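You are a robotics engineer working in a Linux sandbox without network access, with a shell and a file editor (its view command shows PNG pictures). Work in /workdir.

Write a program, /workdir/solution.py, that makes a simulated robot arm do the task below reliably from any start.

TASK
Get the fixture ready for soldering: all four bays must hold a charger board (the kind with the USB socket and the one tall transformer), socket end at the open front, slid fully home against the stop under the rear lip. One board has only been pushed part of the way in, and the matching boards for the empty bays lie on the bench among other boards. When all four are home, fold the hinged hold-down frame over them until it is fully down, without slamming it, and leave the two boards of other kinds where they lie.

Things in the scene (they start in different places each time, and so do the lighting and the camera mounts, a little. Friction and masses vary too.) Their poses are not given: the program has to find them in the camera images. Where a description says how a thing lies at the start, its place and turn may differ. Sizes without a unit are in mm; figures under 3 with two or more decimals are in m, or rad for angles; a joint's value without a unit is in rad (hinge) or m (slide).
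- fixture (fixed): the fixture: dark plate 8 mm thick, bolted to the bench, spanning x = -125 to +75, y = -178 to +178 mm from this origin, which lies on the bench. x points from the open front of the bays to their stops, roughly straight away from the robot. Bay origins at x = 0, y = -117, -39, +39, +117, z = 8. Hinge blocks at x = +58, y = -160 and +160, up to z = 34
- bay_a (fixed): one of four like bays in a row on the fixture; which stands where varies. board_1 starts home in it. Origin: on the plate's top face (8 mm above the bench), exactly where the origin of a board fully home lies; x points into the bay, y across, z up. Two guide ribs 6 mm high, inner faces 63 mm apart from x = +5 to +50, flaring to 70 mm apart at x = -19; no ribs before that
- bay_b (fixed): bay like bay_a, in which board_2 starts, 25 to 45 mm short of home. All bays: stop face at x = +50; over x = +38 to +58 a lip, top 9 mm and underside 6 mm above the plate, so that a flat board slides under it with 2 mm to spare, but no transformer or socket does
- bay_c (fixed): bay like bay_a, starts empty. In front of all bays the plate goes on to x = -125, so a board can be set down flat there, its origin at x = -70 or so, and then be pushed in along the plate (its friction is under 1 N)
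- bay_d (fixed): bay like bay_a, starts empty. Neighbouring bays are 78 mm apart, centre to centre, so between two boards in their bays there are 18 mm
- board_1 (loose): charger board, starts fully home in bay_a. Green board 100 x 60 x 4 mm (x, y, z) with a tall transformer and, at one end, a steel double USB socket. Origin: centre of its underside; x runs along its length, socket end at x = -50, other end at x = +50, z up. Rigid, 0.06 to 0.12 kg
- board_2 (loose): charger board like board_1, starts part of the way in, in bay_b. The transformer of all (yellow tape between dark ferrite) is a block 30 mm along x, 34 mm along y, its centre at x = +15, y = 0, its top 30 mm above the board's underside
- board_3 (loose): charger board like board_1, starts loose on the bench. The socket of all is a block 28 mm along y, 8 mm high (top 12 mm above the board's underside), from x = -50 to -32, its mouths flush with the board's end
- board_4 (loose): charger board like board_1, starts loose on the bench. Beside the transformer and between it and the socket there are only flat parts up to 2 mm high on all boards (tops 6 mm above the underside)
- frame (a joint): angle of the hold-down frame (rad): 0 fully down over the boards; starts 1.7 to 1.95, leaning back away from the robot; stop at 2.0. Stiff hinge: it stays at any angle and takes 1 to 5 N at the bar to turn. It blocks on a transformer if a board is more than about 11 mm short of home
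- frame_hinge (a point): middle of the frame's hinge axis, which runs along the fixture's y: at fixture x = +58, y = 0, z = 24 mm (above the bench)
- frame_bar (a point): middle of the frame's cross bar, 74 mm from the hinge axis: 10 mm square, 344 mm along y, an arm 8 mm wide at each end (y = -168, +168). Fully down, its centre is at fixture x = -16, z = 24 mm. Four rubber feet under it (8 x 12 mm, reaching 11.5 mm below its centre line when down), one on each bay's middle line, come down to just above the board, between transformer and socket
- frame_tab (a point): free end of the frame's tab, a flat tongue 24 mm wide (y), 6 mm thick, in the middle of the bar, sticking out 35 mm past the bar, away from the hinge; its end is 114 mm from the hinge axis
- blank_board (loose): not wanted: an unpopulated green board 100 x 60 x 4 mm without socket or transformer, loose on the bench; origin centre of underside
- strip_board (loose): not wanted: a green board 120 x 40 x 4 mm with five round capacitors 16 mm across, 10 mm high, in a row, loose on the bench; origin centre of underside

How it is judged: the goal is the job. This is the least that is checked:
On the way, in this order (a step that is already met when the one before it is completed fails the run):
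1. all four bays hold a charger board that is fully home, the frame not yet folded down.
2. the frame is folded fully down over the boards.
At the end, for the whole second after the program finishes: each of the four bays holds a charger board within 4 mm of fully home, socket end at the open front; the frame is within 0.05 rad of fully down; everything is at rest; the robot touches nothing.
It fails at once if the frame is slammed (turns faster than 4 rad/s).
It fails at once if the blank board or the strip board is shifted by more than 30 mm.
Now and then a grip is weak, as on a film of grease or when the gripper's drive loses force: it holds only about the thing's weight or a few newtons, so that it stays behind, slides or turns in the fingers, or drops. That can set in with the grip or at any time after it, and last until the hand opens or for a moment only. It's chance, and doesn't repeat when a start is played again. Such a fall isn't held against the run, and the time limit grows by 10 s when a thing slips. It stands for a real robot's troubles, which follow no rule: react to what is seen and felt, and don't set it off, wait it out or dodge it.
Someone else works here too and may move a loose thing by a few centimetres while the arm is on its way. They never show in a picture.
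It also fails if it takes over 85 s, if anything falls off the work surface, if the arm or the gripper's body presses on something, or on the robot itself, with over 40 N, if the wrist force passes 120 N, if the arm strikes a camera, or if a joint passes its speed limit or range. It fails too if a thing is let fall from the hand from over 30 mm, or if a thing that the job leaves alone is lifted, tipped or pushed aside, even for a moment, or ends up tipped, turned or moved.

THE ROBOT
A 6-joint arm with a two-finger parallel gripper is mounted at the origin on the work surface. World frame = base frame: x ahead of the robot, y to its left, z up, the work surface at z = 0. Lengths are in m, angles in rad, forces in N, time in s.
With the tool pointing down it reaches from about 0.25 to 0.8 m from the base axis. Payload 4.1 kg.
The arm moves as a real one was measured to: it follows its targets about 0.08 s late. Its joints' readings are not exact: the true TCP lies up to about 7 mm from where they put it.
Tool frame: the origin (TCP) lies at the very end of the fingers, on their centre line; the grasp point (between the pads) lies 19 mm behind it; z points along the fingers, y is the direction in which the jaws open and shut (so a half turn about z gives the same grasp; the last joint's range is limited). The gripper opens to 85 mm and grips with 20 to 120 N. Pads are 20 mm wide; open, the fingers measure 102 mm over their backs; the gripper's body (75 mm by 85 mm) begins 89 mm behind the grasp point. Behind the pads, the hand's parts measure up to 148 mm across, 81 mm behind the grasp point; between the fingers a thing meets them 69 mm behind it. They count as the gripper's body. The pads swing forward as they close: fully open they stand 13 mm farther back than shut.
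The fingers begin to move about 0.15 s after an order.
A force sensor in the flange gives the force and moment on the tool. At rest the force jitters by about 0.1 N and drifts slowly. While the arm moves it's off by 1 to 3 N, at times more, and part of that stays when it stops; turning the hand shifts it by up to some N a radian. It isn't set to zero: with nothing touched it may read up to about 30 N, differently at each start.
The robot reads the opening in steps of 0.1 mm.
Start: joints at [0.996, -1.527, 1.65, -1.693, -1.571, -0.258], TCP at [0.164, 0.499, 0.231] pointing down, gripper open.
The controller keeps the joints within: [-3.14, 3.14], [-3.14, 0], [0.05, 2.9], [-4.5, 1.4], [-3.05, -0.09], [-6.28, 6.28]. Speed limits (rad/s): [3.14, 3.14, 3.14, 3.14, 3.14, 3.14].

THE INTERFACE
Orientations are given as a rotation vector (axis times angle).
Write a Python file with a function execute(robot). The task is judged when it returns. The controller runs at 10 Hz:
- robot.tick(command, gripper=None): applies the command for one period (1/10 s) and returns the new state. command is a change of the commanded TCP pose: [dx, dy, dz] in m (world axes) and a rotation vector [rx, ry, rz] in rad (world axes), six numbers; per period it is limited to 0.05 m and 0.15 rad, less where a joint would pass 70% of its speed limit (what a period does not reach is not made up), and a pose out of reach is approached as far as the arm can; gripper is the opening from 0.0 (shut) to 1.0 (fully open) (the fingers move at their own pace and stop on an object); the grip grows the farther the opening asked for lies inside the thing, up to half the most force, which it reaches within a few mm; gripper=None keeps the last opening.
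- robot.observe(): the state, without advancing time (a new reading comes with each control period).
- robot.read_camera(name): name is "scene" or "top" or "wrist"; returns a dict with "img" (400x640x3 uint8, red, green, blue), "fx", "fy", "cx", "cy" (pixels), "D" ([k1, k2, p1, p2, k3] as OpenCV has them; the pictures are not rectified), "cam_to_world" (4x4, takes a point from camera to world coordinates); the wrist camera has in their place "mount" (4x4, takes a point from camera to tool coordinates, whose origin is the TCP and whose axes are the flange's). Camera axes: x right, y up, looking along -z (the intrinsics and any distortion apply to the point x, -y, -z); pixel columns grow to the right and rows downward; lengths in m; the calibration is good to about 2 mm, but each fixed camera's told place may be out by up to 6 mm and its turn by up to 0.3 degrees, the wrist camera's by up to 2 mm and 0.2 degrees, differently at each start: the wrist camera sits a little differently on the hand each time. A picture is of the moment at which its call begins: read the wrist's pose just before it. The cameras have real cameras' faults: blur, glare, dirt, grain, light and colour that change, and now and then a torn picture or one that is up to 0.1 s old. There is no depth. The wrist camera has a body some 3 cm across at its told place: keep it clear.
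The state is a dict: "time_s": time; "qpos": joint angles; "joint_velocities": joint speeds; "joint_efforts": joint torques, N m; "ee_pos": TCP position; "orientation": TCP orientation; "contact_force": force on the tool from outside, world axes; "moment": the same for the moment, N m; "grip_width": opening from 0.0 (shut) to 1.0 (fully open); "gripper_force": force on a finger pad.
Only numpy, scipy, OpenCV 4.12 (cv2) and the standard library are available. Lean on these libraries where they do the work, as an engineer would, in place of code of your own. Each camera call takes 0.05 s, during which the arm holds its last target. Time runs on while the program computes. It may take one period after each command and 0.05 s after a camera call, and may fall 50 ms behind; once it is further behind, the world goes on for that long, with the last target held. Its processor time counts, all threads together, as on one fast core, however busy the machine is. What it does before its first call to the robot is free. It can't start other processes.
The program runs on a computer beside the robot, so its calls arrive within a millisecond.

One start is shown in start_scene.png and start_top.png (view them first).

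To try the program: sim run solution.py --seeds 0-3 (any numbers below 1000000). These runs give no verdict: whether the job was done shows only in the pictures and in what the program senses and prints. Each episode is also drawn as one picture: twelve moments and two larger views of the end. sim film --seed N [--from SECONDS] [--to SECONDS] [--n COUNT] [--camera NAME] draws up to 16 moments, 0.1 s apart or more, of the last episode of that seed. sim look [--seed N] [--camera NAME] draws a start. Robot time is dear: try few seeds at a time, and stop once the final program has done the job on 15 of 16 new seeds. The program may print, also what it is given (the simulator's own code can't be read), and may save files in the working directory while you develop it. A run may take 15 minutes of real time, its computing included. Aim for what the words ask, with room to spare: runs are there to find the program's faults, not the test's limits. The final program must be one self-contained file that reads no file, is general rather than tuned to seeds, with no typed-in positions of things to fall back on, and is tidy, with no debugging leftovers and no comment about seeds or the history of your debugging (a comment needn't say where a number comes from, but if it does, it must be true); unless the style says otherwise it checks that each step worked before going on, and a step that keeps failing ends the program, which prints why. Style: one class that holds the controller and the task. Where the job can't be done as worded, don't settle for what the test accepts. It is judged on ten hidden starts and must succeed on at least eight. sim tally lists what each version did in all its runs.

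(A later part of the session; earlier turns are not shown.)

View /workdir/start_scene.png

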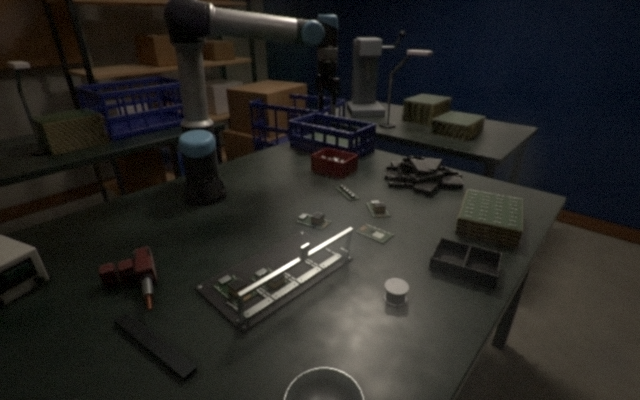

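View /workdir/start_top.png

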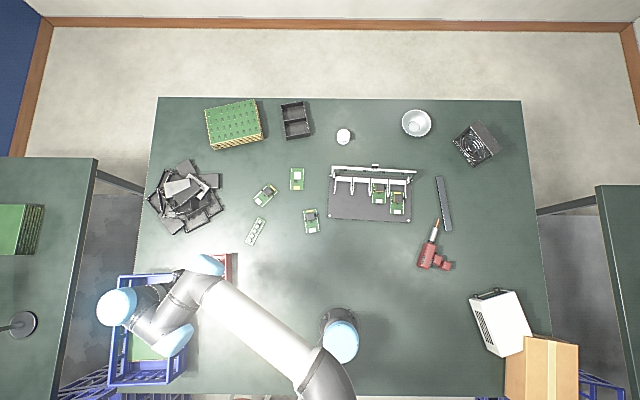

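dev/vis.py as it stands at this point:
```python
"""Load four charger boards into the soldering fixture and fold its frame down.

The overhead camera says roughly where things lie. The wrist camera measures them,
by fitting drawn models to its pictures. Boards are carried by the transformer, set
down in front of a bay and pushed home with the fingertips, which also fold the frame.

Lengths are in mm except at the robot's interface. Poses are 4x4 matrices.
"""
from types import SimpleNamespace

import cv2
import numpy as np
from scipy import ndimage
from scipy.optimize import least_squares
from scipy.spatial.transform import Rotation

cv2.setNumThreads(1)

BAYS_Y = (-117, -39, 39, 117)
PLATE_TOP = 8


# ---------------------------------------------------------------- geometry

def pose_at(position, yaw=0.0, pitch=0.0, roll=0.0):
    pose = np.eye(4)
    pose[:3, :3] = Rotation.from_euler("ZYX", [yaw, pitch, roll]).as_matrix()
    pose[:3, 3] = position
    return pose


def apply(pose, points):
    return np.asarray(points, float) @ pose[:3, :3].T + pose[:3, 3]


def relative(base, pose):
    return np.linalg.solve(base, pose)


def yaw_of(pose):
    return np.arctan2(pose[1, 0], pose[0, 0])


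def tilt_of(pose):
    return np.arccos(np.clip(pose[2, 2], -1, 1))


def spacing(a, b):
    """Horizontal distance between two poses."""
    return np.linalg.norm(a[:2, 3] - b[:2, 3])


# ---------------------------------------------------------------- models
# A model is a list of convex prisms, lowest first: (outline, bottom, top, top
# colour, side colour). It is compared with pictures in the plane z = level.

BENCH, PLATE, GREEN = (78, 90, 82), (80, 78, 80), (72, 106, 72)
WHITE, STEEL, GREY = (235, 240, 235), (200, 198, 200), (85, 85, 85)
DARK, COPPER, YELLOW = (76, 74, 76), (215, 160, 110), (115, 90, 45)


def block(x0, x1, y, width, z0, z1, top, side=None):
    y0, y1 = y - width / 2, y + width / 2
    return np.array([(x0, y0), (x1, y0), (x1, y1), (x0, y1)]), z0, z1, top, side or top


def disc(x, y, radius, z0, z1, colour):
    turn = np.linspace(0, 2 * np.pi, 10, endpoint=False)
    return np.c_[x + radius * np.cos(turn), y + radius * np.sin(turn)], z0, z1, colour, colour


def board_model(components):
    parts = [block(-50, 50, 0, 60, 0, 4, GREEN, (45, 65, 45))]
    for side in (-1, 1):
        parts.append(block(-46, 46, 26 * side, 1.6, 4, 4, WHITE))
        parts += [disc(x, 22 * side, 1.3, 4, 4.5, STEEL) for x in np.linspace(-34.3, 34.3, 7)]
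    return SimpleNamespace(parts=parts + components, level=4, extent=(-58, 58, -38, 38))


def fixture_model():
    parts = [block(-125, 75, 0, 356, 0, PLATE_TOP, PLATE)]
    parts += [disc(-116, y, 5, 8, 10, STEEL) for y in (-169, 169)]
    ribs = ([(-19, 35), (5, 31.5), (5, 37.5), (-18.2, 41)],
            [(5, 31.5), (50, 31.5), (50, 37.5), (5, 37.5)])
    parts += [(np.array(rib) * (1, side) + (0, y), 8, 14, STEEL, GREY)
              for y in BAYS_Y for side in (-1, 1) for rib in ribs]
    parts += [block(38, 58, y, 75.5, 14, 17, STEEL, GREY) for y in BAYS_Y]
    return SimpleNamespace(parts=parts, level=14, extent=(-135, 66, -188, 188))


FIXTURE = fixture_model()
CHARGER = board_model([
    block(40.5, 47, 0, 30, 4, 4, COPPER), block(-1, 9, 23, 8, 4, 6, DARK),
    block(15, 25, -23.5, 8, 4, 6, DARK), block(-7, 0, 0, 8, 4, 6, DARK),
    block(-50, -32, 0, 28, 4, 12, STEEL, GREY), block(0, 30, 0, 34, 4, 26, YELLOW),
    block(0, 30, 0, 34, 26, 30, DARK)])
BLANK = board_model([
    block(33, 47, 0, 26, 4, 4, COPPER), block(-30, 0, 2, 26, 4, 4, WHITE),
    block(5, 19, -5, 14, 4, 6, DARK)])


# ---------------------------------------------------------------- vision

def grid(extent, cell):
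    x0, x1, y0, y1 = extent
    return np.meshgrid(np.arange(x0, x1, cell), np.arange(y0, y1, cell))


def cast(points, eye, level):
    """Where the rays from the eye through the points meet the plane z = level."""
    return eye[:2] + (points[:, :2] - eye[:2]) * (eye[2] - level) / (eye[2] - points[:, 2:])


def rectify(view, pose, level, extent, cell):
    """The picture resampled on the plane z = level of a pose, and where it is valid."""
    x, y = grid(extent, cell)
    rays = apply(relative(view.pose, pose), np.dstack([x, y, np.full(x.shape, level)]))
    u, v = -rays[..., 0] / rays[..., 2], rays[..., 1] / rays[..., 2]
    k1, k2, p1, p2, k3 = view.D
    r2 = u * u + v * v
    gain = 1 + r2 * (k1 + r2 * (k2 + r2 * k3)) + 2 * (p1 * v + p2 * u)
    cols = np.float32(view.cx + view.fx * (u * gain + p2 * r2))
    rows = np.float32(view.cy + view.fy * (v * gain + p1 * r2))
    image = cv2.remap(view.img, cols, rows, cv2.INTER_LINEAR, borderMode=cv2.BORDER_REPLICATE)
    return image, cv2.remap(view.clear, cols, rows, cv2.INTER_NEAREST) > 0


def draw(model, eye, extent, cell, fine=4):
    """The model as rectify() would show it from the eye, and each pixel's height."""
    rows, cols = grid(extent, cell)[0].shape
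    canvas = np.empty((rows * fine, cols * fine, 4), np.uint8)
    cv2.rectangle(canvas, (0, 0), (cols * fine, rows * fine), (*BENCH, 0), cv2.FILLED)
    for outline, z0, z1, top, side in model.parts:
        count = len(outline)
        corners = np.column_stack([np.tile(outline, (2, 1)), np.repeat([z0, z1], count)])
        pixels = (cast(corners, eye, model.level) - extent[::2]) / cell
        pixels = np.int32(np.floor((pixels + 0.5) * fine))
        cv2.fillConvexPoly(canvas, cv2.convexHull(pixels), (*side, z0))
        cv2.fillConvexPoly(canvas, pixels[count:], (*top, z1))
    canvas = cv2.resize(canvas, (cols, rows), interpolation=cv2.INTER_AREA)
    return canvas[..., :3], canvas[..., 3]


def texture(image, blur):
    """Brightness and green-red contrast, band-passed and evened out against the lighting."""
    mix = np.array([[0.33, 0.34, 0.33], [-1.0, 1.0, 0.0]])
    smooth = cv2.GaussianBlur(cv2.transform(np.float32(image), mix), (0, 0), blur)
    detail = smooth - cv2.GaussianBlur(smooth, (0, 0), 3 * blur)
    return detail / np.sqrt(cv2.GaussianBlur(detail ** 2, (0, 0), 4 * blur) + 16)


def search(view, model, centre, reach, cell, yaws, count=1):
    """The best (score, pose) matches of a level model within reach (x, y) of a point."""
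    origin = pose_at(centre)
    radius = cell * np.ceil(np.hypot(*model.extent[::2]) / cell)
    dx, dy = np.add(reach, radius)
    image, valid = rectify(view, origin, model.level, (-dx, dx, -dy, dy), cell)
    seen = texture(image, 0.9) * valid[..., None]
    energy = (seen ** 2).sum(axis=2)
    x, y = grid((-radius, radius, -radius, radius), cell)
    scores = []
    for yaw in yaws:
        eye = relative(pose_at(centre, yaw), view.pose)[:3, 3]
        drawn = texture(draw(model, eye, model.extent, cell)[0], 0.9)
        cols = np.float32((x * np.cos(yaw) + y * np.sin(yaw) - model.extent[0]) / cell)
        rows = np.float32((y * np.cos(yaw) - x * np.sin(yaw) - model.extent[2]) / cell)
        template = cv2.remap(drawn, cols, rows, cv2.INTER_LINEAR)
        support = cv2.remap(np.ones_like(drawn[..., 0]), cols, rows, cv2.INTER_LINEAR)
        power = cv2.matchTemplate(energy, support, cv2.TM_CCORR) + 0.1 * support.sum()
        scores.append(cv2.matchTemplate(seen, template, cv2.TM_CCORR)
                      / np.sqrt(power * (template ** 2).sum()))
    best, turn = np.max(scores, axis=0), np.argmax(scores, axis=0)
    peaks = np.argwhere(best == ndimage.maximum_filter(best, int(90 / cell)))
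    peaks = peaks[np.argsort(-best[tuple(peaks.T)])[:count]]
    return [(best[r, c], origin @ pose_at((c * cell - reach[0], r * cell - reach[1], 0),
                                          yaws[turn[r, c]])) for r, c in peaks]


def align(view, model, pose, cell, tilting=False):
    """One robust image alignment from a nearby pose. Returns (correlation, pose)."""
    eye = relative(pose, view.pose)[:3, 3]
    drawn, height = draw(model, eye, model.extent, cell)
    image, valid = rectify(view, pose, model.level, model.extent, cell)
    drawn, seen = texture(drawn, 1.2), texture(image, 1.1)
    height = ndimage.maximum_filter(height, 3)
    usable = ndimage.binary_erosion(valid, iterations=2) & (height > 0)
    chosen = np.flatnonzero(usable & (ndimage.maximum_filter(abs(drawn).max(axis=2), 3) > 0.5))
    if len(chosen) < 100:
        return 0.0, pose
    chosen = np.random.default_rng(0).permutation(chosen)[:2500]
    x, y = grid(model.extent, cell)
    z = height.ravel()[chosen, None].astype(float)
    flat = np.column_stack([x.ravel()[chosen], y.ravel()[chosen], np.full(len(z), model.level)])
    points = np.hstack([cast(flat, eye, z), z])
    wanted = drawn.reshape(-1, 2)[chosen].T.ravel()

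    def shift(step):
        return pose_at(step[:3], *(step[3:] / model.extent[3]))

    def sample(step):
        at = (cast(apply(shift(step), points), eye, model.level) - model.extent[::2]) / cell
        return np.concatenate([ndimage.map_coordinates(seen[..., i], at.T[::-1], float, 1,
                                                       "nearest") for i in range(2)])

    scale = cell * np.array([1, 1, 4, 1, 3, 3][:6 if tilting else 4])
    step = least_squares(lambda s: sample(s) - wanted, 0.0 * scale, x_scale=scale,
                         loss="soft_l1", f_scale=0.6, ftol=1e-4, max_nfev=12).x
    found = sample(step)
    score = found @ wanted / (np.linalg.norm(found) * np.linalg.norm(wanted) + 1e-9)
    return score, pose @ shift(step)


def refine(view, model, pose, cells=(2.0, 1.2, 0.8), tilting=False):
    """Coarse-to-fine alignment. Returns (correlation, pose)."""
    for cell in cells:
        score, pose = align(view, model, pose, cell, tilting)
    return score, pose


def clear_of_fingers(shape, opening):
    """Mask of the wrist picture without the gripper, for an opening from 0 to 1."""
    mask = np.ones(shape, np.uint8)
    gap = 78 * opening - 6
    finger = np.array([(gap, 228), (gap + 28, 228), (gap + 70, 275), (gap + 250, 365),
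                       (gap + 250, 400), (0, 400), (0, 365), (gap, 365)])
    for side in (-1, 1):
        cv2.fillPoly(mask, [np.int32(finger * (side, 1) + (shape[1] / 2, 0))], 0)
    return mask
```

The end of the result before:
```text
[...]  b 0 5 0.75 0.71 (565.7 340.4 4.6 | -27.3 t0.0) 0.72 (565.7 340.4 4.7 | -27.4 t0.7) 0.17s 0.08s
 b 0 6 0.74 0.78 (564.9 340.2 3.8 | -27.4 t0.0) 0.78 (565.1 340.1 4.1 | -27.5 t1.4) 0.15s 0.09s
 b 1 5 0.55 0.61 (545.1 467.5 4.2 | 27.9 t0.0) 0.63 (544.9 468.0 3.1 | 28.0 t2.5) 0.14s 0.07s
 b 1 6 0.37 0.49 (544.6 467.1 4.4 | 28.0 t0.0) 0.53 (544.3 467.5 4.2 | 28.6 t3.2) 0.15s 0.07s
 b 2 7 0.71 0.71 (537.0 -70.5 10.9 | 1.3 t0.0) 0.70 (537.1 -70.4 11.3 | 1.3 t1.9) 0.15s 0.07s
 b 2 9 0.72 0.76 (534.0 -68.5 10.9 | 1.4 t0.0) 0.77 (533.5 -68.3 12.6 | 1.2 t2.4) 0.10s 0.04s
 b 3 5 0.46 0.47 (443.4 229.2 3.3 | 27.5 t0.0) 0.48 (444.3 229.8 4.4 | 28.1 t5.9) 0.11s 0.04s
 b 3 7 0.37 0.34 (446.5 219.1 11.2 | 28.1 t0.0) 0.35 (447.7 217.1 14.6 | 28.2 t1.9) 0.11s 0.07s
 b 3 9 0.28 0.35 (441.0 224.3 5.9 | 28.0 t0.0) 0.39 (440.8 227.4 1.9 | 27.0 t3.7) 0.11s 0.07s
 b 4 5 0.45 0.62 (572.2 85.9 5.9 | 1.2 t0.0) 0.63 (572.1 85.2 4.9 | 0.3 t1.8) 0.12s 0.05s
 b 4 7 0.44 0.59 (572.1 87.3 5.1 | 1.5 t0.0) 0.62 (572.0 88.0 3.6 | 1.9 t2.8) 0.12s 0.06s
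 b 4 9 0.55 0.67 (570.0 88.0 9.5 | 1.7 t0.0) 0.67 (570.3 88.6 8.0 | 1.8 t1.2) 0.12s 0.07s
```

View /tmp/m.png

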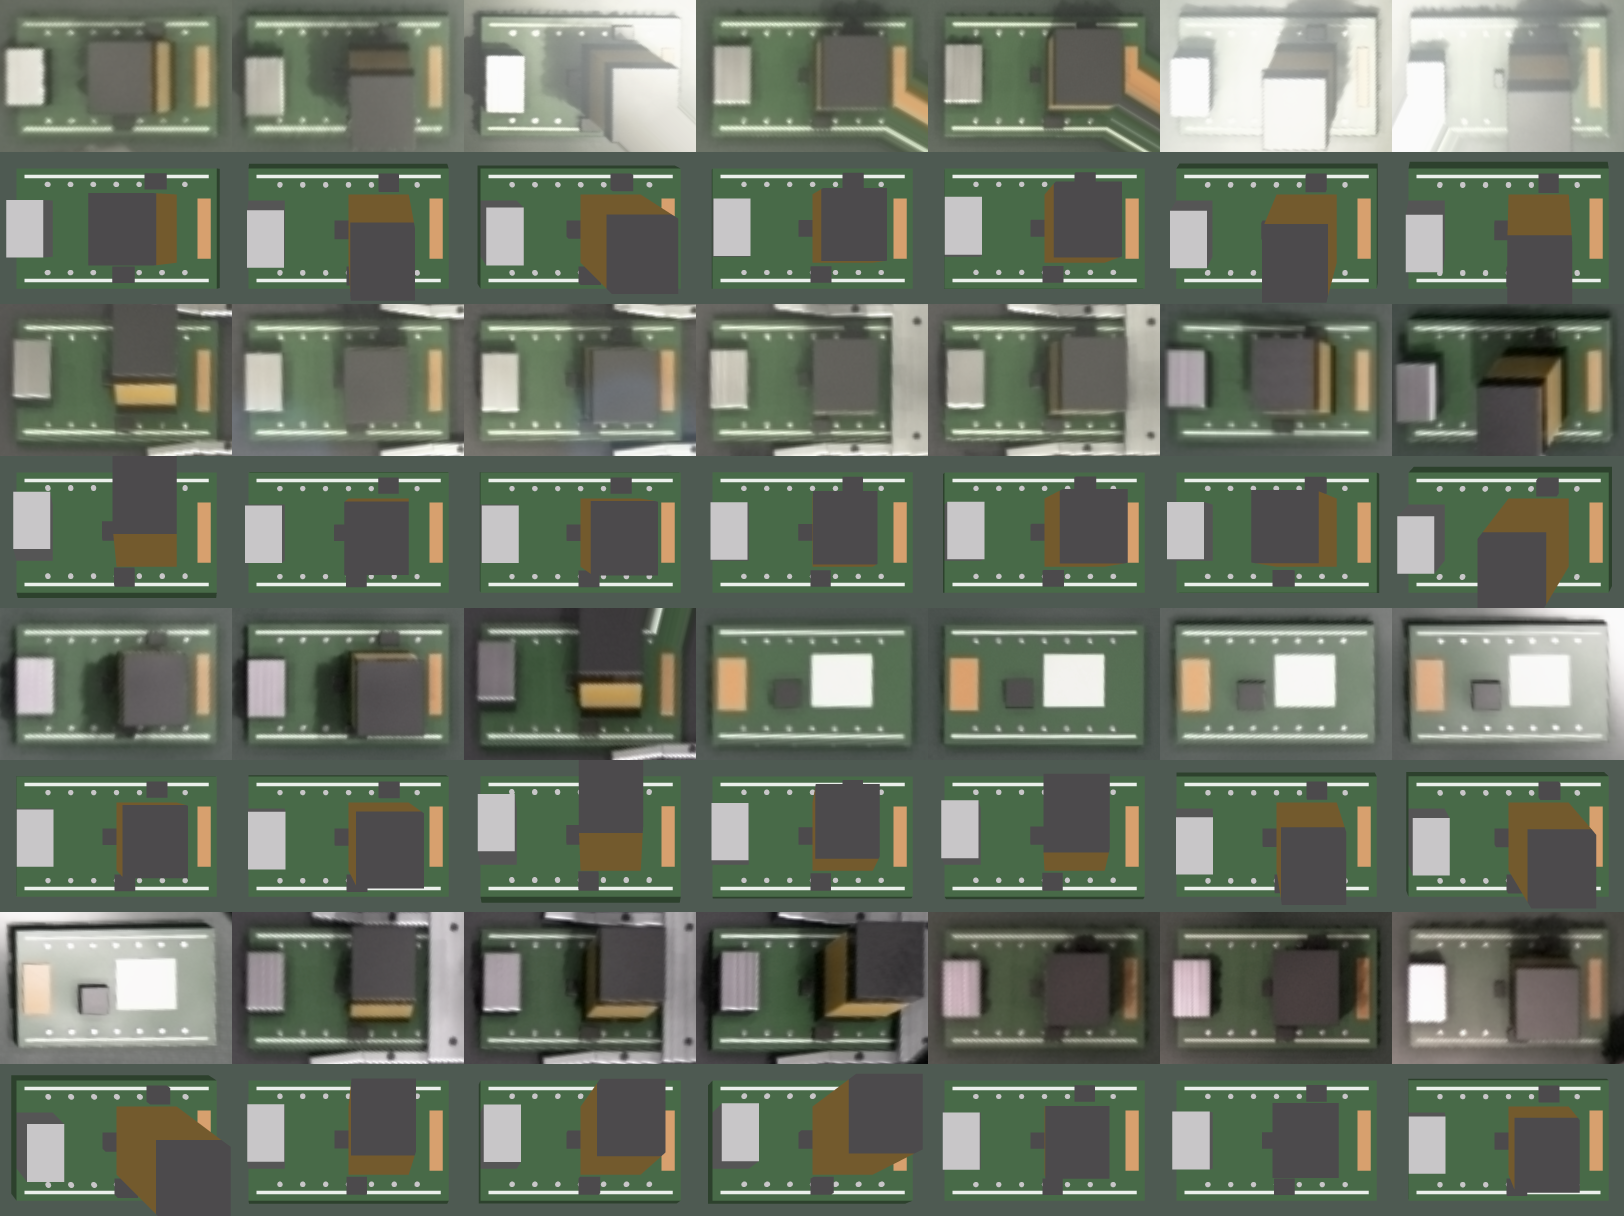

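```bash
cd /workdir; python3 - <<'E'
s=open('dev/vis.py').read()
s=s.replace('''BAYS_Y = (-117, -39, 39, 117)
PLATE_TOP = 8
''','''# Fixture frame.
BAYS_Y = (-117, -39, 39, 117)
PLATE_TOP = 8
HINGE_X, HINGE_Z = 58, 24
LANE_X = -105           # boards travel along the fixture here, clear of loaded bays
SET_DOWN_X = -72
HOME_TOLERANCE = 2.0

# Fingertips in the board's frame: on the transformer's sides, and just before it.
GRASP_AT = (10, 0, 10)
PUSH_FROM = (-17, 0, 13)
PAD_HALF_WIDTH = 10.5

# Heights above the bench.
TRAVEL_Z = 155          # fingertips, clear of the raised frame
CARRY_Z = 45            # underside of a carried board, clear of other boards

# Gripper openings, 0 to 1. The transformer measures 0.4.
OPEN, AROUND, GRIP, PUSHER, SHUT = 1.0, 0.68, 0.25, 0.15, 0.0

# Correlation above which a model counts as seen by the wrist camera.
SEEN = 0.55

# Free coordinates of a fit, out of x, y, z, yaw, pitch, roll.
SLIDING, LEVEL, TILTING = [0, 1, 3], [0, 1, 2, 3], [0, 1, 2, 3, 4, 5]
ALL_YAWS = np.radians(np.arange(0, 360, 10))

# Glare moves with the camera, so a doubtful view is repeated from these offsets.
VIEWPOINTS = ((0, 0), (-20, -100), (-20, 100))

# The hand frame is the tool frame turned so that z is up and the camera sits at -x.
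TOOL_TO_HAND = np.diag([-1.0, 1.0, -1.0, 1.0])
''')
s=s.replace('''def spacing(a, b):''','''def wrap(angle):
    return (angle + np.pi) % (2 * np.pi) - np.pi


def coordinates(pose):
    return np.r_[pose[:3, 3], Rotation.from_matrix(pose[:3, :3]).as_euler("ZYX")]


def raised(pose, rise):
    return pose_at((0, 0, rise)) @ pose


def level_at(pose, z):
    return pose_at((*pose[:2, 3], z), yaw_of(pose))


def spacing(a, b):''')
s=s.replace('''block(0, 30, 0, 34, 4, 26, YELLOW),
    block(0, 30, 0, 34, 26, 30, DARK)])''','''block(0, 30, 0, 34, 4, 10, DARK),
    block(0, 30, 0, 34, 10, 24, YELLOW), block(0, 30, 0, 34, 24, 30, DARK)])
CHARGER_IN_BAY = SimpleNamespace(parts=CHARGER.parts, level=4, extent=(-58, 34, -31, 31))''')
s=s.replace('cell, tilting=False):','cell, free):').replace('''cells=(2.0, 1.2, 0.8), tilting=False''','free=LEVEL, cells=(2.0, 1.2, 0.8)').replace('cell, tilting)','cell, free)')
s=s.replace('''        return pose_at(step[:3], *(step[3:] / model.extent[3]))''','''        full = np.zeros(6)
        full[free] = step
        return pose_at(full[:3], *(full[3:] / model.extent[3]))''').replace('[1, 1, 4, 1, 3, 3][:6 if tilting else 4])','[1, 1, 4, 1, 3, 3])[free]')
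s+='''

# ---------------------------------------------------------------- controller and task

class FixtureLoader:
    def __init__(self, robot):
        self.robot = robot
        self.state = robot.observe()
        self.target = coordinates(self.hand())
        self.fixture = None
        self.leads = []     # places where a loose charger board may lie, likeliest first

    # ---- motion

    def hand(self):
        tool = pose_at(1000 * np.asarray(self.state["ee_pos"]))
        tool[:3, :3] = Rotation.from_rotvec(self.state["orientation"]).as_matrix()
        return tool @ TOOL_TO_HAND

    def commanded(self):
        return pose_at(self.target[:3], *self.target[3:])

    def force(self):
        return np.array(self.state["contact_force"])

    def tick(self, step=0.0, opening=None):
        before = self.commanded()
        self.target = self.target + step
        after = self.commanded()
        turn = Rotation.from_matrix(after[:3, :3] @ before[:3, :3].T).as_rotvec()
        self.state = self.robot.tick(np.r_[(after - before)[:3, 3] / 1000, turn], opening)

    def wait(self, periods):
        for _ in range(periods):
            self.tick()

    def set_fingers(self, opening):
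        """Move the fingers and wait until they arrive or stop on something."""
        for period in range(15):
            before = self.state["grip_width"]
            self.tick(opening=opening)
            width = self.state["grip_width"]
            if abs(width - opening) < 0.03 or (period > 2 and abs(width - before) < 0.004):
                return

    def plan(self, path, speed):
        """Steps, one a period, through the poses of a path, with rounded corners and ends."""
        steps, here, wrist = [], self.target, self.state["qpos"][5]
        for pose in path:
            leg = coordinates(pose) - here
            leg[3] = wrap(leg[3])
            swing = wrap(np.arctan2(pose[1, 3], pose[0, 3]) - np.arctan2(here[1], here[0]))
            if abs(wrist + swing - leg[3]) > 5.9:   # keep the last joint within its range
                leg[3] += 2 * np.pi * np.sign(wrist)
            wrist += swing - leg[3]
            seconds = max(np.linalg.norm(leg[:3]) / speed, np.linalg.norm(leg[3:]) / 1.3,
                          abs(swing - leg[3]) / 1.7)
            count = int(10 * seconds) + 1
            steps += [leg / count] * count
            here = here + leg
        ramp = 3 if speed > 50 else 1
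        return signal.convolve2d(steps, np.full((ramp, 1), 1 / ramp))

    def feel(self, path, speed, limit, opening=None, carrying=False):
        """Follow a path until the force changes by the limit. Returns whether it did.

        When carrying, it also stops as soon as the fingers lose the board.
        """
        rest = self.force()
        for step in self.plan(path, speed):
            self.tick(step, opening)
            if np.linalg.norm(self.force() - rest) > limit:
                self.tick(np.r_[self.hand()[:3, 3] - self.target[:3], 0, 0, 0])
                return True
            if carrying and not self.holding():
                self.tick(step / 2)
                break
        return False

    def move(self, *path, speed=330, opening=None, carrying=False):
        """Follow a path that should be free."""
        if self.feel(path, speed, 30, opening, carrying):
            raise RuntimeError("the hand ran into something")

    def travel(self, pose, opening):
        """Rise, then cross to the point at travelling height over a pose."""
        here = self.commanded()
        if here[2, 3] < 55:
            self.move(level_at(here, 60))
        rise = [level_at(here, TRAVEL_Z - 20)] if here[2, 3] < TRAVEL_Z - 20 else []
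        self.move(*rise, level_at(pose, TRAVEL_Z), opening=opening)
        self.wait(2)
        if np.linalg.norm(self.hand()[:3, 3] - self.target[:3]) > 3:    # a step was cut short
            self.target = coordinates(self.hand())
            self.move(level_at(pose, TRAVEL_Z))
            self.wait(2)

    def holding(self):
        return 0.33 < self.state["grip_width"] < 0.46

    # ---- looking

    def look(self, camera):
        """The median of three pictures, taken with the arm at rest."""
        self.state = self.robot.observe()
        shots = [self.robot.read_camera(camera) for _ in range(3)]
        view = SimpleNamespace(**shots[0])
        a, b, c = (shot["img"] for shot in shots)
        view.img = np.clip(a, np.minimum(b, c), np.maximum(b, c))
        view.pose = np.array(view.mount if camera == "wrist" else view.cam_to_world)
        view.pose[:3, 3] *= 1000
        view.clear = np.ones(a.shape[:2], np.uint8)
        if camera == "wrist":
            view.pose = self.hand() @ TOOL_TO_HAND @ view.pose
            view.clear = clear_of_fingers(a.shape[:2], self.state["grip_width"])
        return view

    def views_of(self, pose):
        """Wrist views of a place from one viewpoint after another."""
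        for offset in VIEWPOINTS:
            self.travel(pose @ pose_at((*offset, 0)), OPEN)
            yield self.look("wrist")

    def bay(self, index, x=0.0):
        return self.fixture @ pose_at((x, BAYS_Y[index], PLATE_TOP))

    def lined_up(self, board, index):
        """Whether pushing alone will take the board home in this bay."""
        offset = relative(self.bay(index), board)
        nose = apply(offset, (50, 0, 0))
        return abs(nose[1]) < 3.5 and abs(offset[1, 3]) < 4 and abs(yaw_of(offset)) < 0.1

    def in_a_bay(self, board):
        x, y, _ = relative(self.fixture, board)[:3, 3]
        return -60 < x < 75 and abs(y) < 150

    def scout(self, view, centre, reach):
        """Note where a wide view suggests loose charger boards."""
        matches = search(view, CHARGER, centre, reach, 3.5, ALL_YAWS, 10)
        self.leads = [pose for _, pose in matches
                      if not self.in_a_bay(pose) and 250 < np.hypot(*pose[:2, 3]) < 820][:4]

    def overview(self):
        """Rough poses from the overhead camera, over the bench within the arm's reach."""
        view = self.look("top")
        yaws = np.radians(np.arange(-39, 40, 3))
        score, self.fixture = search(view, FIXTURE, (525, 0, 0), (275, 450), 4, yaws)[0]
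        if score < 0.3:
            raise RuntimeError("the overhead camera does not show the fixture")
        self.scout(view, (480, 0, 0), (330, 700))

    def measure_fixture(self, view):
        yaws = yaw_of(self.fixture) + np.radians([-2, 0, 2])
        _, pose = search(view, FIXTURE, self.fixture[:3, 3], (24, 90), 3, yaws)[0]
        score, pose = refine(view, FIXTURE, pose, cells=(2.0, 1.2))
        if score > SEEN:
            self.fixture = pose
        return score > SEEN

    def survey(self, expected):
        """Measure the fixture and the boards at its bays: {bay: pose in that bay's frame}."""
        boards = {}
        for view in self.views_of(self.fixture @ pose_at((20, 0, 0))):
            if not self.measure_fixture(view):
                continue
            yaws = yaw_of(self.fixture) + np.radians([-6, 0, 6])
            for index in set(range(len(BAYS_Y))) - set(boards):
                middle = self.bay(index, -40)[:3, 3]
                _, pose = search(view, CHARGER_IN_BAY, middle, (50, 10), 2, yaws)[0]
                score, pose = refine(view, CHARGER_IN_BAY, pose, SLIDING, (1.5, 0.9))
                if score > SEEN:
                    boards[index] = relative(self.bay(index), pose)
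            if len(boards) >= expected:
                break
        if not boards:
            raise RuntimeError("the wrist camera does not show the fixture and its boards")
        return boards

    def spot_charger(self, view, near):
        """The loose charger board nearest to a pose in a wrist view, or None."""
        matches = search(view, CHARGER, near[:3, 3], (75, 75), 2.5, ALL_YAWS, 2)
        for rough, pose in sorted(matches, key=lambda match: spacing(match[1], near)):
            if rough < 0.3:
                continue
            score, board = refine(view, CHARGER, pose)
            leaning_score, leaning = refine(view, CHARGER, board, TILTING)
            if tilt_of(leaning) > 0.07 and leaning_score > score + 0.03:
                score, board = leaning_score, leaning
            if score < SEEN or any(self.in_a_bay(board) and self.lined_up(board, index)
                                   for index in range(len(BAYS_Y))):
                continue
            if score > align(view, BLANK, board @ pose_at((0, 0, 0), np.pi), 0.8, LEVEL)[0]:
                return board
        return None

    def follow_leads(self):
        while self.leads:
            lead = self.leads.pop(0)
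            for view in self.views_of(lead @ pose_at(GRASP_AT)):
                board = self.spot_charger(view, lead)
                if board is not None:
                    return board
                if np.median(rectify(view, lead, 0, CHARGER.extent, 2)[0]) < 130:
                    break   # no glare that could hide a board
        return None

    def find_loose_board(self):
        board = self.follow_leads()
        for side in (1, -1):
            if board is None:
                beside = self.fixture @ pose_at((-50, 400 * side, 0))
                self.travel(beside, OPEN)
                self.move(level_at(beside, 2 * TRAVEL_Z))
                self.wait(2)
                self.scout(self.look("wrist"), beside[:3, 3], (280, 420))
                board = self.follow_leads()
        if board is None:
            raise RuntimeError("no upright loose charger board can be found")
        return board

    def measure_hold(self, hold):
        """The board's pose in the hand frame; the given one if the view is too poor."""
        self.wait(1)
        view, hand = self.look("wrist"), self.hand()
        score, board = refine(view, CHARGER, hand @ hold)
        pivot = pose_at((0, 0, 12))
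        for pitch in (0,) if score > SEEN + 0.1 else (0, -0.25, -0.5, 0.25):
            swung = hand @ pivot @ pose_at((0, 0, 0), 0, pitch) @ relative(pivot, hold)
            swung_score, swung = refine(view, CHARGER, swung, TILTING)
            if tilt_of(relative(board, swung)) > 0.08 and swung_score > score + 0.03:
                score, board = swung_score, swung
        return relative(hand, board) if score > SEEN else hold

    # ---- handling

    def grasp(self, board):
        """Close on the transformer. Returns the board's pose in the hand frame, or None."""
        for _ in range(3):      # look again from close by: the board may have been moved
            self.move(raised(board @ pose_at(GRASP_AT), 40), opening=AROUND)
            self.wait(2)
            aimed, seen = board, self.spot_charger(self.look("wrist"), board)
            board = aimed if seen is None else seen
            if spacing(board, aimed) < 8:
                break
        grip = board @ pose_at(GRASP_AT)
        self.move(grip @ pose_at((0, 0, 24)))
        if self.feel([grip], 45, 8):
            return None
        self.set_fingers(GRIP)
        return self.measure_hold(relative(grip, board)) if self.holding() else None

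    def set_down(self, place, hold):
        """Lower the held board until it touches, and let go."""
        hand = place @ np.linalg.inv(hold)
        if not self.feel([raised(hand, 5)], 60, 6):
            self.wait(1)
            self.feel([raised(hand, -8)], 12, 3)
        self.set_fingers(AROUND)

    def carry(self, hold, index):
        """Take the grasped board to the front of a bay. Returns whether it got there."""
        start = self.commanded() @ hold
        self.move(raised(self.commanded(), CARRY_Z), speed=150, carrying=True)
        if not self.holding():
            return False
        gripped, hold = hold, self.measure_hold(hold)
        slip = relative(gripped, hold)
        if tilt_of(slip) > 0.1 or np.linalg.norm(slip[:3, 3]) > 4:
            self.set_down(start, hold)
            return False

        y = relative(self.fixture, start)[1, 3]
        lane = [self.fixture @ pose_at((LANE_X, across, CARRY_Z)) @ pose_at(GRASP_AT)
                for across in (np.clip(y, -220, 220), BAYS_Y[index])]
        place = self.bay(index, SET_DOWN_X)
        self.move(*lane, raised(place, 30) @ pose_at(GRASP_AT), speed=280, carrying=True)
        hold = self.measure_hold(hold) if self.holding() else hold
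        if not self.holding():
            return False
        self.move(raised(place, 14) @ np.linalg.inv(hold), speed=100)
        self.set_down(place, hold)
        return True

    def push_home(self, index):
        """From just before the transformer, push the board until it meets the stop."""
        height = self.target[2]
        near, past = (level_at(self.bay(index, x - PAD_HALF_WIDTH), height) for x in (-5, 6))
        if not self.feel([near], 60, 10):
            self.wait(1)
            self.feel([past], 9, 4)
        self.move(self.commanded() @ pose_at((-5, 0, 1)), speed=50)

    def finish_board(self, index, offset):
        """Push home a board that stands part of the way in."""
        hand = self.bay(index) @ pose_at(apply(offset, PUSH_FROM))
        self.move(raised(hand, 70), raised(hand, 24), opening=PUSHER)
        self.set_fingers(PUSHER)
        if not self.feel([hand], 45, 8):
            self.push_home(index)

    def load_bay(self, index):
        """Fetch a loose board, set it down before the bay and, if it lies true, push it in."""
        for _ in range(5):
            hold = self.grasp(self.find_loose_board())
            if hold is not None and self.carry(hold, index):
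                break
            print("the board was missed or slipped; looking for it again")
            self.leads.insert(0, level_at(self.hand() @ pose_at((-GRASP_AT[0], 0, 0)), 4))
            self.set_fingers(AROUND)
        else:
            raise RuntimeError("a board keeps getting away from the gripper")
        score, board = refine(self.look("wrist"), CHARGER, self.bay(index, SET_DOWN_X), SLIDING)
        if score > SEEN and self.lined_up(board, index):
            self.move(pose_at(apply(board, PUSH_FROM), yaw_of(self.fixture)), speed=150)
            self.set_fingers(PUSHER)
            self.push_home(index)

    def fill_bays(self):
        """Work until one survey shows all four boards home."""
        expected = 2
        for _ in range(10):
            boards = self.survey(expected)
            expected = len(boards)
            short = [index for index in boards if boards[index][0, 3] < -HOME_TOLERANCE]
            empty = [index for index in range(len(BAYS_Y)) if index not in boards]
            if short:
                index = short[0]
                board = self.bay(index) @ boards[index]
                if self.lined_up(board, index):
                    self.finish_board(index, boards[index])
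                else:
                    self.leads.insert(0, board)
                    self.load_bay(index)
            elif empty:
                self.load_bay(empty[0])
                expected += 1
            else:
                return
        raise RuntimeError("the boards will not all go home")

    def behind_tab(self, angle, radius):
        """Hand pose with the fingertips' leading edge on the back of the frame's tab."""
        x = HINGE_X - radius * np.cos(angle) + 3 * np.sin(angle) + PAD_HALF_WIDTH
        z = HINGE_Z + radius * np.sin(angle) + 3 * np.cos(angle)
        return self.fixture @ pose_at((x, 0, z))

    def fold_frame(self):
        """Sweep the tab over with shut fingers, then press it until it stops."""
        arc = [self.behind_tab(angle, radius) for angle, radius
               in zip(np.linspace(np.pi / 2, 0.07, 13), np.linspace(91, 104, 13))]
        start = arc[0] @ pose_at((58, 0, 0))    # behind the tab however far it leans back
        down = self.behind_tab(0, 104)
        for _ in range(2):
            self.travel(start, SHUT)
            self.set_fingers(SHUT)
            self.move(start, speed=150)
            if not self.feel(arc, 70, 20):
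                self.wait(1)
                stopped = self.feel([raised(down, -5)], 10, 8)
                if stopped and self.hand()[2, 3] - down[2, 3] < 3:
                    self.move(raised(self.commanded(), 80))
                    return
            self.move(self.commanded() @ pose_at((5, 0, 5)))
            self.survey(len(BAYS_Y))
        raise RuntimeError("the frame will not go fully down")

    def run(self):
        try:
            self.overview()
            self.fill_bays()
            self.fold_frame()
            print("done: four boards are home and the frame is down")
        except RuntimeError as reason:
            print(f"stopped: {reason}")


def execute(robot):
    FixtureLoader(robot).run()
'''
s=s.replace('from scipy import ndimage','from scipy import ndimage, signal')
open('solution.py','w').write(s)
E
cat > dev/trace.py <<'E'

import pickle,os,time
np.set_printoptions(precision=1,suppress=True,linewidth=200)
LOG=[];VIEWS=[];TICKS=[];R=[None]
def _f(p):
    if isinstance(p,np.ndarray) and p.shape==(4,4):
        c=coordinates(p);return '(%.1f %.1f %.1f|%.1f %.1f %.1f)'%(*c[:3],*np.degrees(c[3:]))
    if isinstance(p,dict): return ' '.join(f'{k}:{_f(v)}' for k,v in p.items())
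    if isinstance(p,tuple): return ' '.join(map(_f,p))
    if isinstance(p,float): return '%.2f'%p
    return str(p)
def _log(*a): LOG.append('%5.1f '%R[0].state['time_s']+' '.join(map(_f,a)))
_refine=refine
def refine(view,model,*a,**k):
    r=_refine(view,model,*a,**k);_log('    refine v%d'%(len(VIEWS)-1),'FIX' if model is FIXTURE else 'bay' if model is CHARGER_IN_BAY else 'chg',r);return r
def _wrap(n):
    g=getattr(FixtureLoader,n)
    def w(self,*a,**k):
        R[0]=self;f0=self.force();i0=len(TICKS);r=g(self,*a,**k)
        if n=='look': VIEWS.append((self.state['time_s'],r,self.hand()))
        elif n=='tick': TICKS.append((self.state,self.target.copy()))
        elif n=='feel':
            if a[2]!=30 or r: _log('  feel v',a[1],'lim',a[2],r,'at',relative(self.fixture,self.hand()),'peak %.1f'%max(np.linalg.norm(s['contact_force']-f0) for s,_ in TICKS[i0:]))
        else: _log(n.upper(),r,'w%.3f g%.0f'%(self.state['grip_width'],self.state['gripper_force']))
        return r
    setattr(FixtureLoader,n,w)
for n in 'look tick feel overview survey find_loose_board measure_hold grasp carry push_home fold_frame'.split(): _wrap(n)
def execute(robot):
    L=FixtureLoader(robot)
    try:
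        L.run(); L.wait(2); L.look('wrist')
    finally:
        open(f'data/log{TAG}.txt','w').write('\n'.join(LOG)+'\n');pickle.dump((VIEWS,TICKS,L.fixture),open(f'data/r{TAG}.pkl','wb'))
        print([l for l in LOG if 'SURVEY' in l][-1]);print([l for l in LOG if 'feel' in l][-1])
E
cat > dev/go.sh <<'E'
cd /workdir
for s in "$@"; do (cat solution.py; echo "TAG=$s"; cat dev/trace.py $EXTRA) > dev/traced.py; sim run dev/traced.py --seeds $s | grep -v -e '^1 run' -e printed: | sed 's/(forces smoothed.*limit)//'; done
E
bash dev/go.sh 2; cat data/log2.txt
```

```text
seed 2: ran (45.04 s, 1.54 s of it while the program computed)
  peaks : {'wrist_N': 18.9, 'joint_speed': 0.53}; upsets: ['board_3 was moved 19 mm at 1.9 s']
    done: four boards are home and the frame is down
     36.9 SURVEY 0:(-0.9 0.0 0.0|-0.5 0.0 0.0) 1:(-1.4 -0.3 0.0|-0.4 0.0 0.0) 2:(-0.6 -0.1 0.0|-0.0 0.0 0.0) 3:(-0.6 -0.3 0.0|-0.1 0.0 0.0) w1.000 g0
     42.9   feel v 10 lim 8 True at (-35.2 -0.1 29.4|0.0 -0.0 -0.0) peak 10.5
seed 2 drawn, picture: /workdir/pics/film_25_2.png
  0.0 OVERVIEW None w1.000 g0
  3.1     refine v1 FIX 0.81 (590.1 -21.8 2.8|5.2 0.0 0.0)
  3.1     refine v1 bay 0.16 (611.0 -146.4 10.8|12.7 0.0 0.0)
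  3.1     refine v1 bay 0.73 (592.6 -60.9 10.8|4.8 0.0 0.0)
  3.1     refine v1 bay 0.74 (550.9 13.7 10.8|5.2 0.0 0.0)
  3.1     refine v1 bay 0.20 (582.4 86.4 10.8|8.9 0.0 0.0)
  3.1 SURVEY 1:(-1.1 -0.2 0.0|-0.4 0.0 0.0) 2:(-35.9 -0.0 0.0|-0.0 0.0 0.0) w1.000 g0
  4.8   feel v 45 lim 8 False at (-52.9 39.0 23.8|0.0 -0.0 -0.0) peak 1.5
  5.7   feel v 60 lim 10 False at (-16.8 39.0 21.0|0.0 -0.0 -0.0) peak 2.1
  6.4   feel v 9 lim 4 True at (-12.4 38.9 21.0|-0.0 0.1 -0.0) peak 12.6
  6.6 PUSH_HOME None w0.150 g0
  7.9     refine v2 FIX 0.77 (590.4 -21.7 2.3|5.2 0.0 0.0)
  7.9     refine v2 bay 0.16 (611.2 -146.7 10.3|12.6 0.0 0.0)
  7.9     refine v2 bay 0.73 (592.8 -61.0 10.3|4.8 0.0 0.0)
  7.9     refine v2 bay 0.73 (586.4 16.9 10.3|5.2 0.0 0.0)
  7.9     refine v2 bay 0.20 (583.1 86.6 10.3|9.0 0.0 0.0)
  7.9 SURVEY 1:(-1.1 -0.4 0.0|-0.4 0.0 0.0) 2:(-0.5 -0.1 0.0|0.0 0.0 0.0) w1.000 g0
  9.5     refine v3 chg 0.79 (613.3 265.3 3.9|-26.9 0.0 0.0)
  9.5     refine v3 chg 0.79 (613.2 265.5 4.1|-26.9 0.5 0.7)
  9.5 FIND_LOOSE_BOARD (613.3 265.3 3.9|-26.9 0.0 0.0) w1.000 g0
 10.6     refine v4 chg 0.85 (612.7 264.9 3.4|-26.9 0.0 0.0)
 10.6     refine v4 chg 0.85 (612.6 265.0 3.8|-26.9 0.1 0.6)
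 11.8   feel v 45 lim 8 False at (56.5 278.2 14.0|-32.1 0.0 0.0) peak 1.1
 12.4     refine v5 chg 0.89 (613.2 265.7 3.9|-26.9 -0.0 0.0)
 12.4     refine v5 chg 0.89 (613.2 265.7 4.2|-26.9 -0.5 -0.9)
 12.4 MEASURE_HOLD (-10.1 0.7 -10.0|-0.0 0.0 0.0) w0.385 g20
 12.4 GRASP (-10.1 0.7 -10.0|-0.0 0.0 0.0) w0.385 g20
 13.3     refine v6 chg 0.90 (612.8 265.8 49.0|-26.9 -0.0 0.0)
 13.3     refine v6 chg 0.90 (612.9 265.7 48.8|-26.9 -0.1 -1.2)
 13.3 MEASURE_HOLD (-10.4 0.7 -9.4|-0.0 0.0 -0.0) w0.382 g23
 15.8     refine v7 chg 0.87 (528.5 -144.0 40.3|5.0 0.0 0.0)
 15.8     refine v7 chg 0.87 (528.4 -144.1 40.5|5.0 0.1 -1.2)
 15.8 MEASURE_HOLD (-10.3 0.8 -9.9|-0.2 0.0 0.0) w0.382 g23
 16.8   feel v 60 lim 6 False at (-61.8 -117.7 24.0|0.2 0.0 0.0) peak 1.2
 17.7   feel v 12 lim 3 True at (-61.6 -117.8 15.2|0.2 -0.0 -0.0) peak 3.2
 18.1 CARRY True w0.680 g0
 18.1     refine v8 chg 0.82 (529.7 -144.8 10.3|5.2 0.0 0.0)
 20.7   feel v 60 lim 10 False at (-16.9 -117.0 21.0|0.0 -0.0 -0.0) peak 1.7
 21.3   feel v 9 lim 4 True at (-13.0 -117.1 21.0|-0.0 0.1 -0.0) peak 9.5
 21.5 PUSH_HOME None w0.150 g0
 23.0     refine v9 FIX 0.78 (590.6 -21.6 2.2|5.2 0.0 0.0)
 23.0     refine v9 bay 0.75 (600.3 -138.2 10.2|4.7 0.0 0.0)
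 23.0     refine v9 bay 0.73 (592.8 -60.9 10.2|4.8 0.0 0.0)
 23.0     refine v9 bay 0.73 (586.4 17.1 10.2|5.2 0.0 0.0)
 23.0     refine v9 bay 0.19 (583.3 86.8 10.2|9.1 0.0 0.0)
 23.0 SURVEY 0:(-0.9 -0.0 0.0|-0.5 0.0 0.0) 1:(-1.4 -0.3 0.0|-0.4 0.0 0.0) 2:(-0.6 -0.1 0.0|-0.0 0.0 0.0) w1.000 g0
 24.5     refine v10 chg 0.76 (410.1 171.3 3.8|45.1 0.0 0.0)
 24.5     refine v10 chg 0.76 (410.2 171.4 3.9|45.1 -0.0 -0.3)
 24.5 FIND_LOOSE_BOARD (410.1 171.3 3.8|45.1 0.0 0.0) w1.000 g0
 25.6     refine v11 chg 0.80 (409.9 171.0 3.1|45.1 0.0 0.0)
 25.6     refine v11 chg 0.80 (409.9 171.0 3.2|45.1 -0.5 0.1)
 26.8   feel v 45 lim 8 False at (-154.7 214.6 13.7|39.9 0.0 0.0) peak 1.3
 27.4     refine v12 chg 0.83 (410.1 171.4 2.6|45.3 -0.1 -0.1)
 27.4     refine v12 chg 0.83 (410.2 171.4 2.7|45.2 -0.6 -0.2)
 27.4 MEASURE_HOLD (-10.0 0.6 -11.0|0.2 0.0 0.0) w0.356 g60
 27.4 GRASP (-10.0 0.6 -11.0|0.2 0.0 0.0) w0.356 g60
 28.2     refine v13 chg 0.84 (409.7 171.2 46.6|44.9 -0.0 -0.0)
 28.2     refine v13 chg 0.83 (409.6 171.3 46.9|45.0 -0.3 -0.1)
 28.2 MEASURE_HOLD (-10.0 0.4 -11.3|-0.2 0.0 0.0) w0.356 g60
 29.9     refine v14 chg 0.86 (507.7 88.7 39.0|5.0 0.0 0.0)
 29.9     refine v14 chg 0.86 (507.6 88.6 39.4|5.0 0.1 -1.9)
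 29.9 MEASURE_HOLD (-10.1 0.4 -11.1|-0.2 0.0 0.0) w0.356 g60
 30.9   feel v 60 lim 6 False at (-62.0 116.6 25.1|0.2 0.0 0.0) peak 1.0
 31.6   feel v 12 lim 3 True at (-60.9 116.6 19.7|0.2 -0.1 -0.0) peak 17.2
 32.0 CARRY True w0.680 g0
 32.0     refine v15 chg 0.82 (509.1 88.7 10.2|5.4 0.0 0.0)
 34.5   feel v 60 lim 10 False at (-16.9 117.0 21.0|0.0 0.0 -0.0) peak 1.5
 35.2   feel v 9 lim 4 True at (-12.6 117.0 21.0|0.0 0.1 -0.0) peak 17.8
 35.4 PUSH_HOME None w0.150 g0
 36.9     refine v16 FIX 0.77 (590.6 -21.7 2.4|5.2 0.0 0.0)
 36.9     refine v16 bay 0.75 (600.2 -138.3 10.4|4.7 0.0 0.0)
 36.9     refine v16 bay 0.73 (592.7 -61.0 10.4|4.8 0.0 0.0)
 36.9     refine v16 bay 0.74 (586.4 16.9 10.4|5.2 0.0 0.0)
 36.9     refine v16 bay 0.65 (579.4 94.4 10.4|5.1 0.0 0.0)
 36.9 SURVEY 0:(-0.9 0.0 0.0|-0.5 0.0 0.0) 1:(-1.4 -0.3 0.0|-0.4 0.0 0.0) 2:(-0.6 -0.1 0.0|-0.0 0.0 0.0) 3:(-0.6 -0.3 0.0|-0.1 0.0 0.0) w1.000 g0
 42.1   feel v 70 lim 20 False at (-34.6 -0.0 35.9|-0.0 -0.0 -0.0) peak 3.1
 42.9   feel v 10 lim 8 True at (-35.2 -0.1 29.4|0.0 -0.0 -0.0) peak 10.5
 43.4 FOLD_FRAME None w0.000 g0
```

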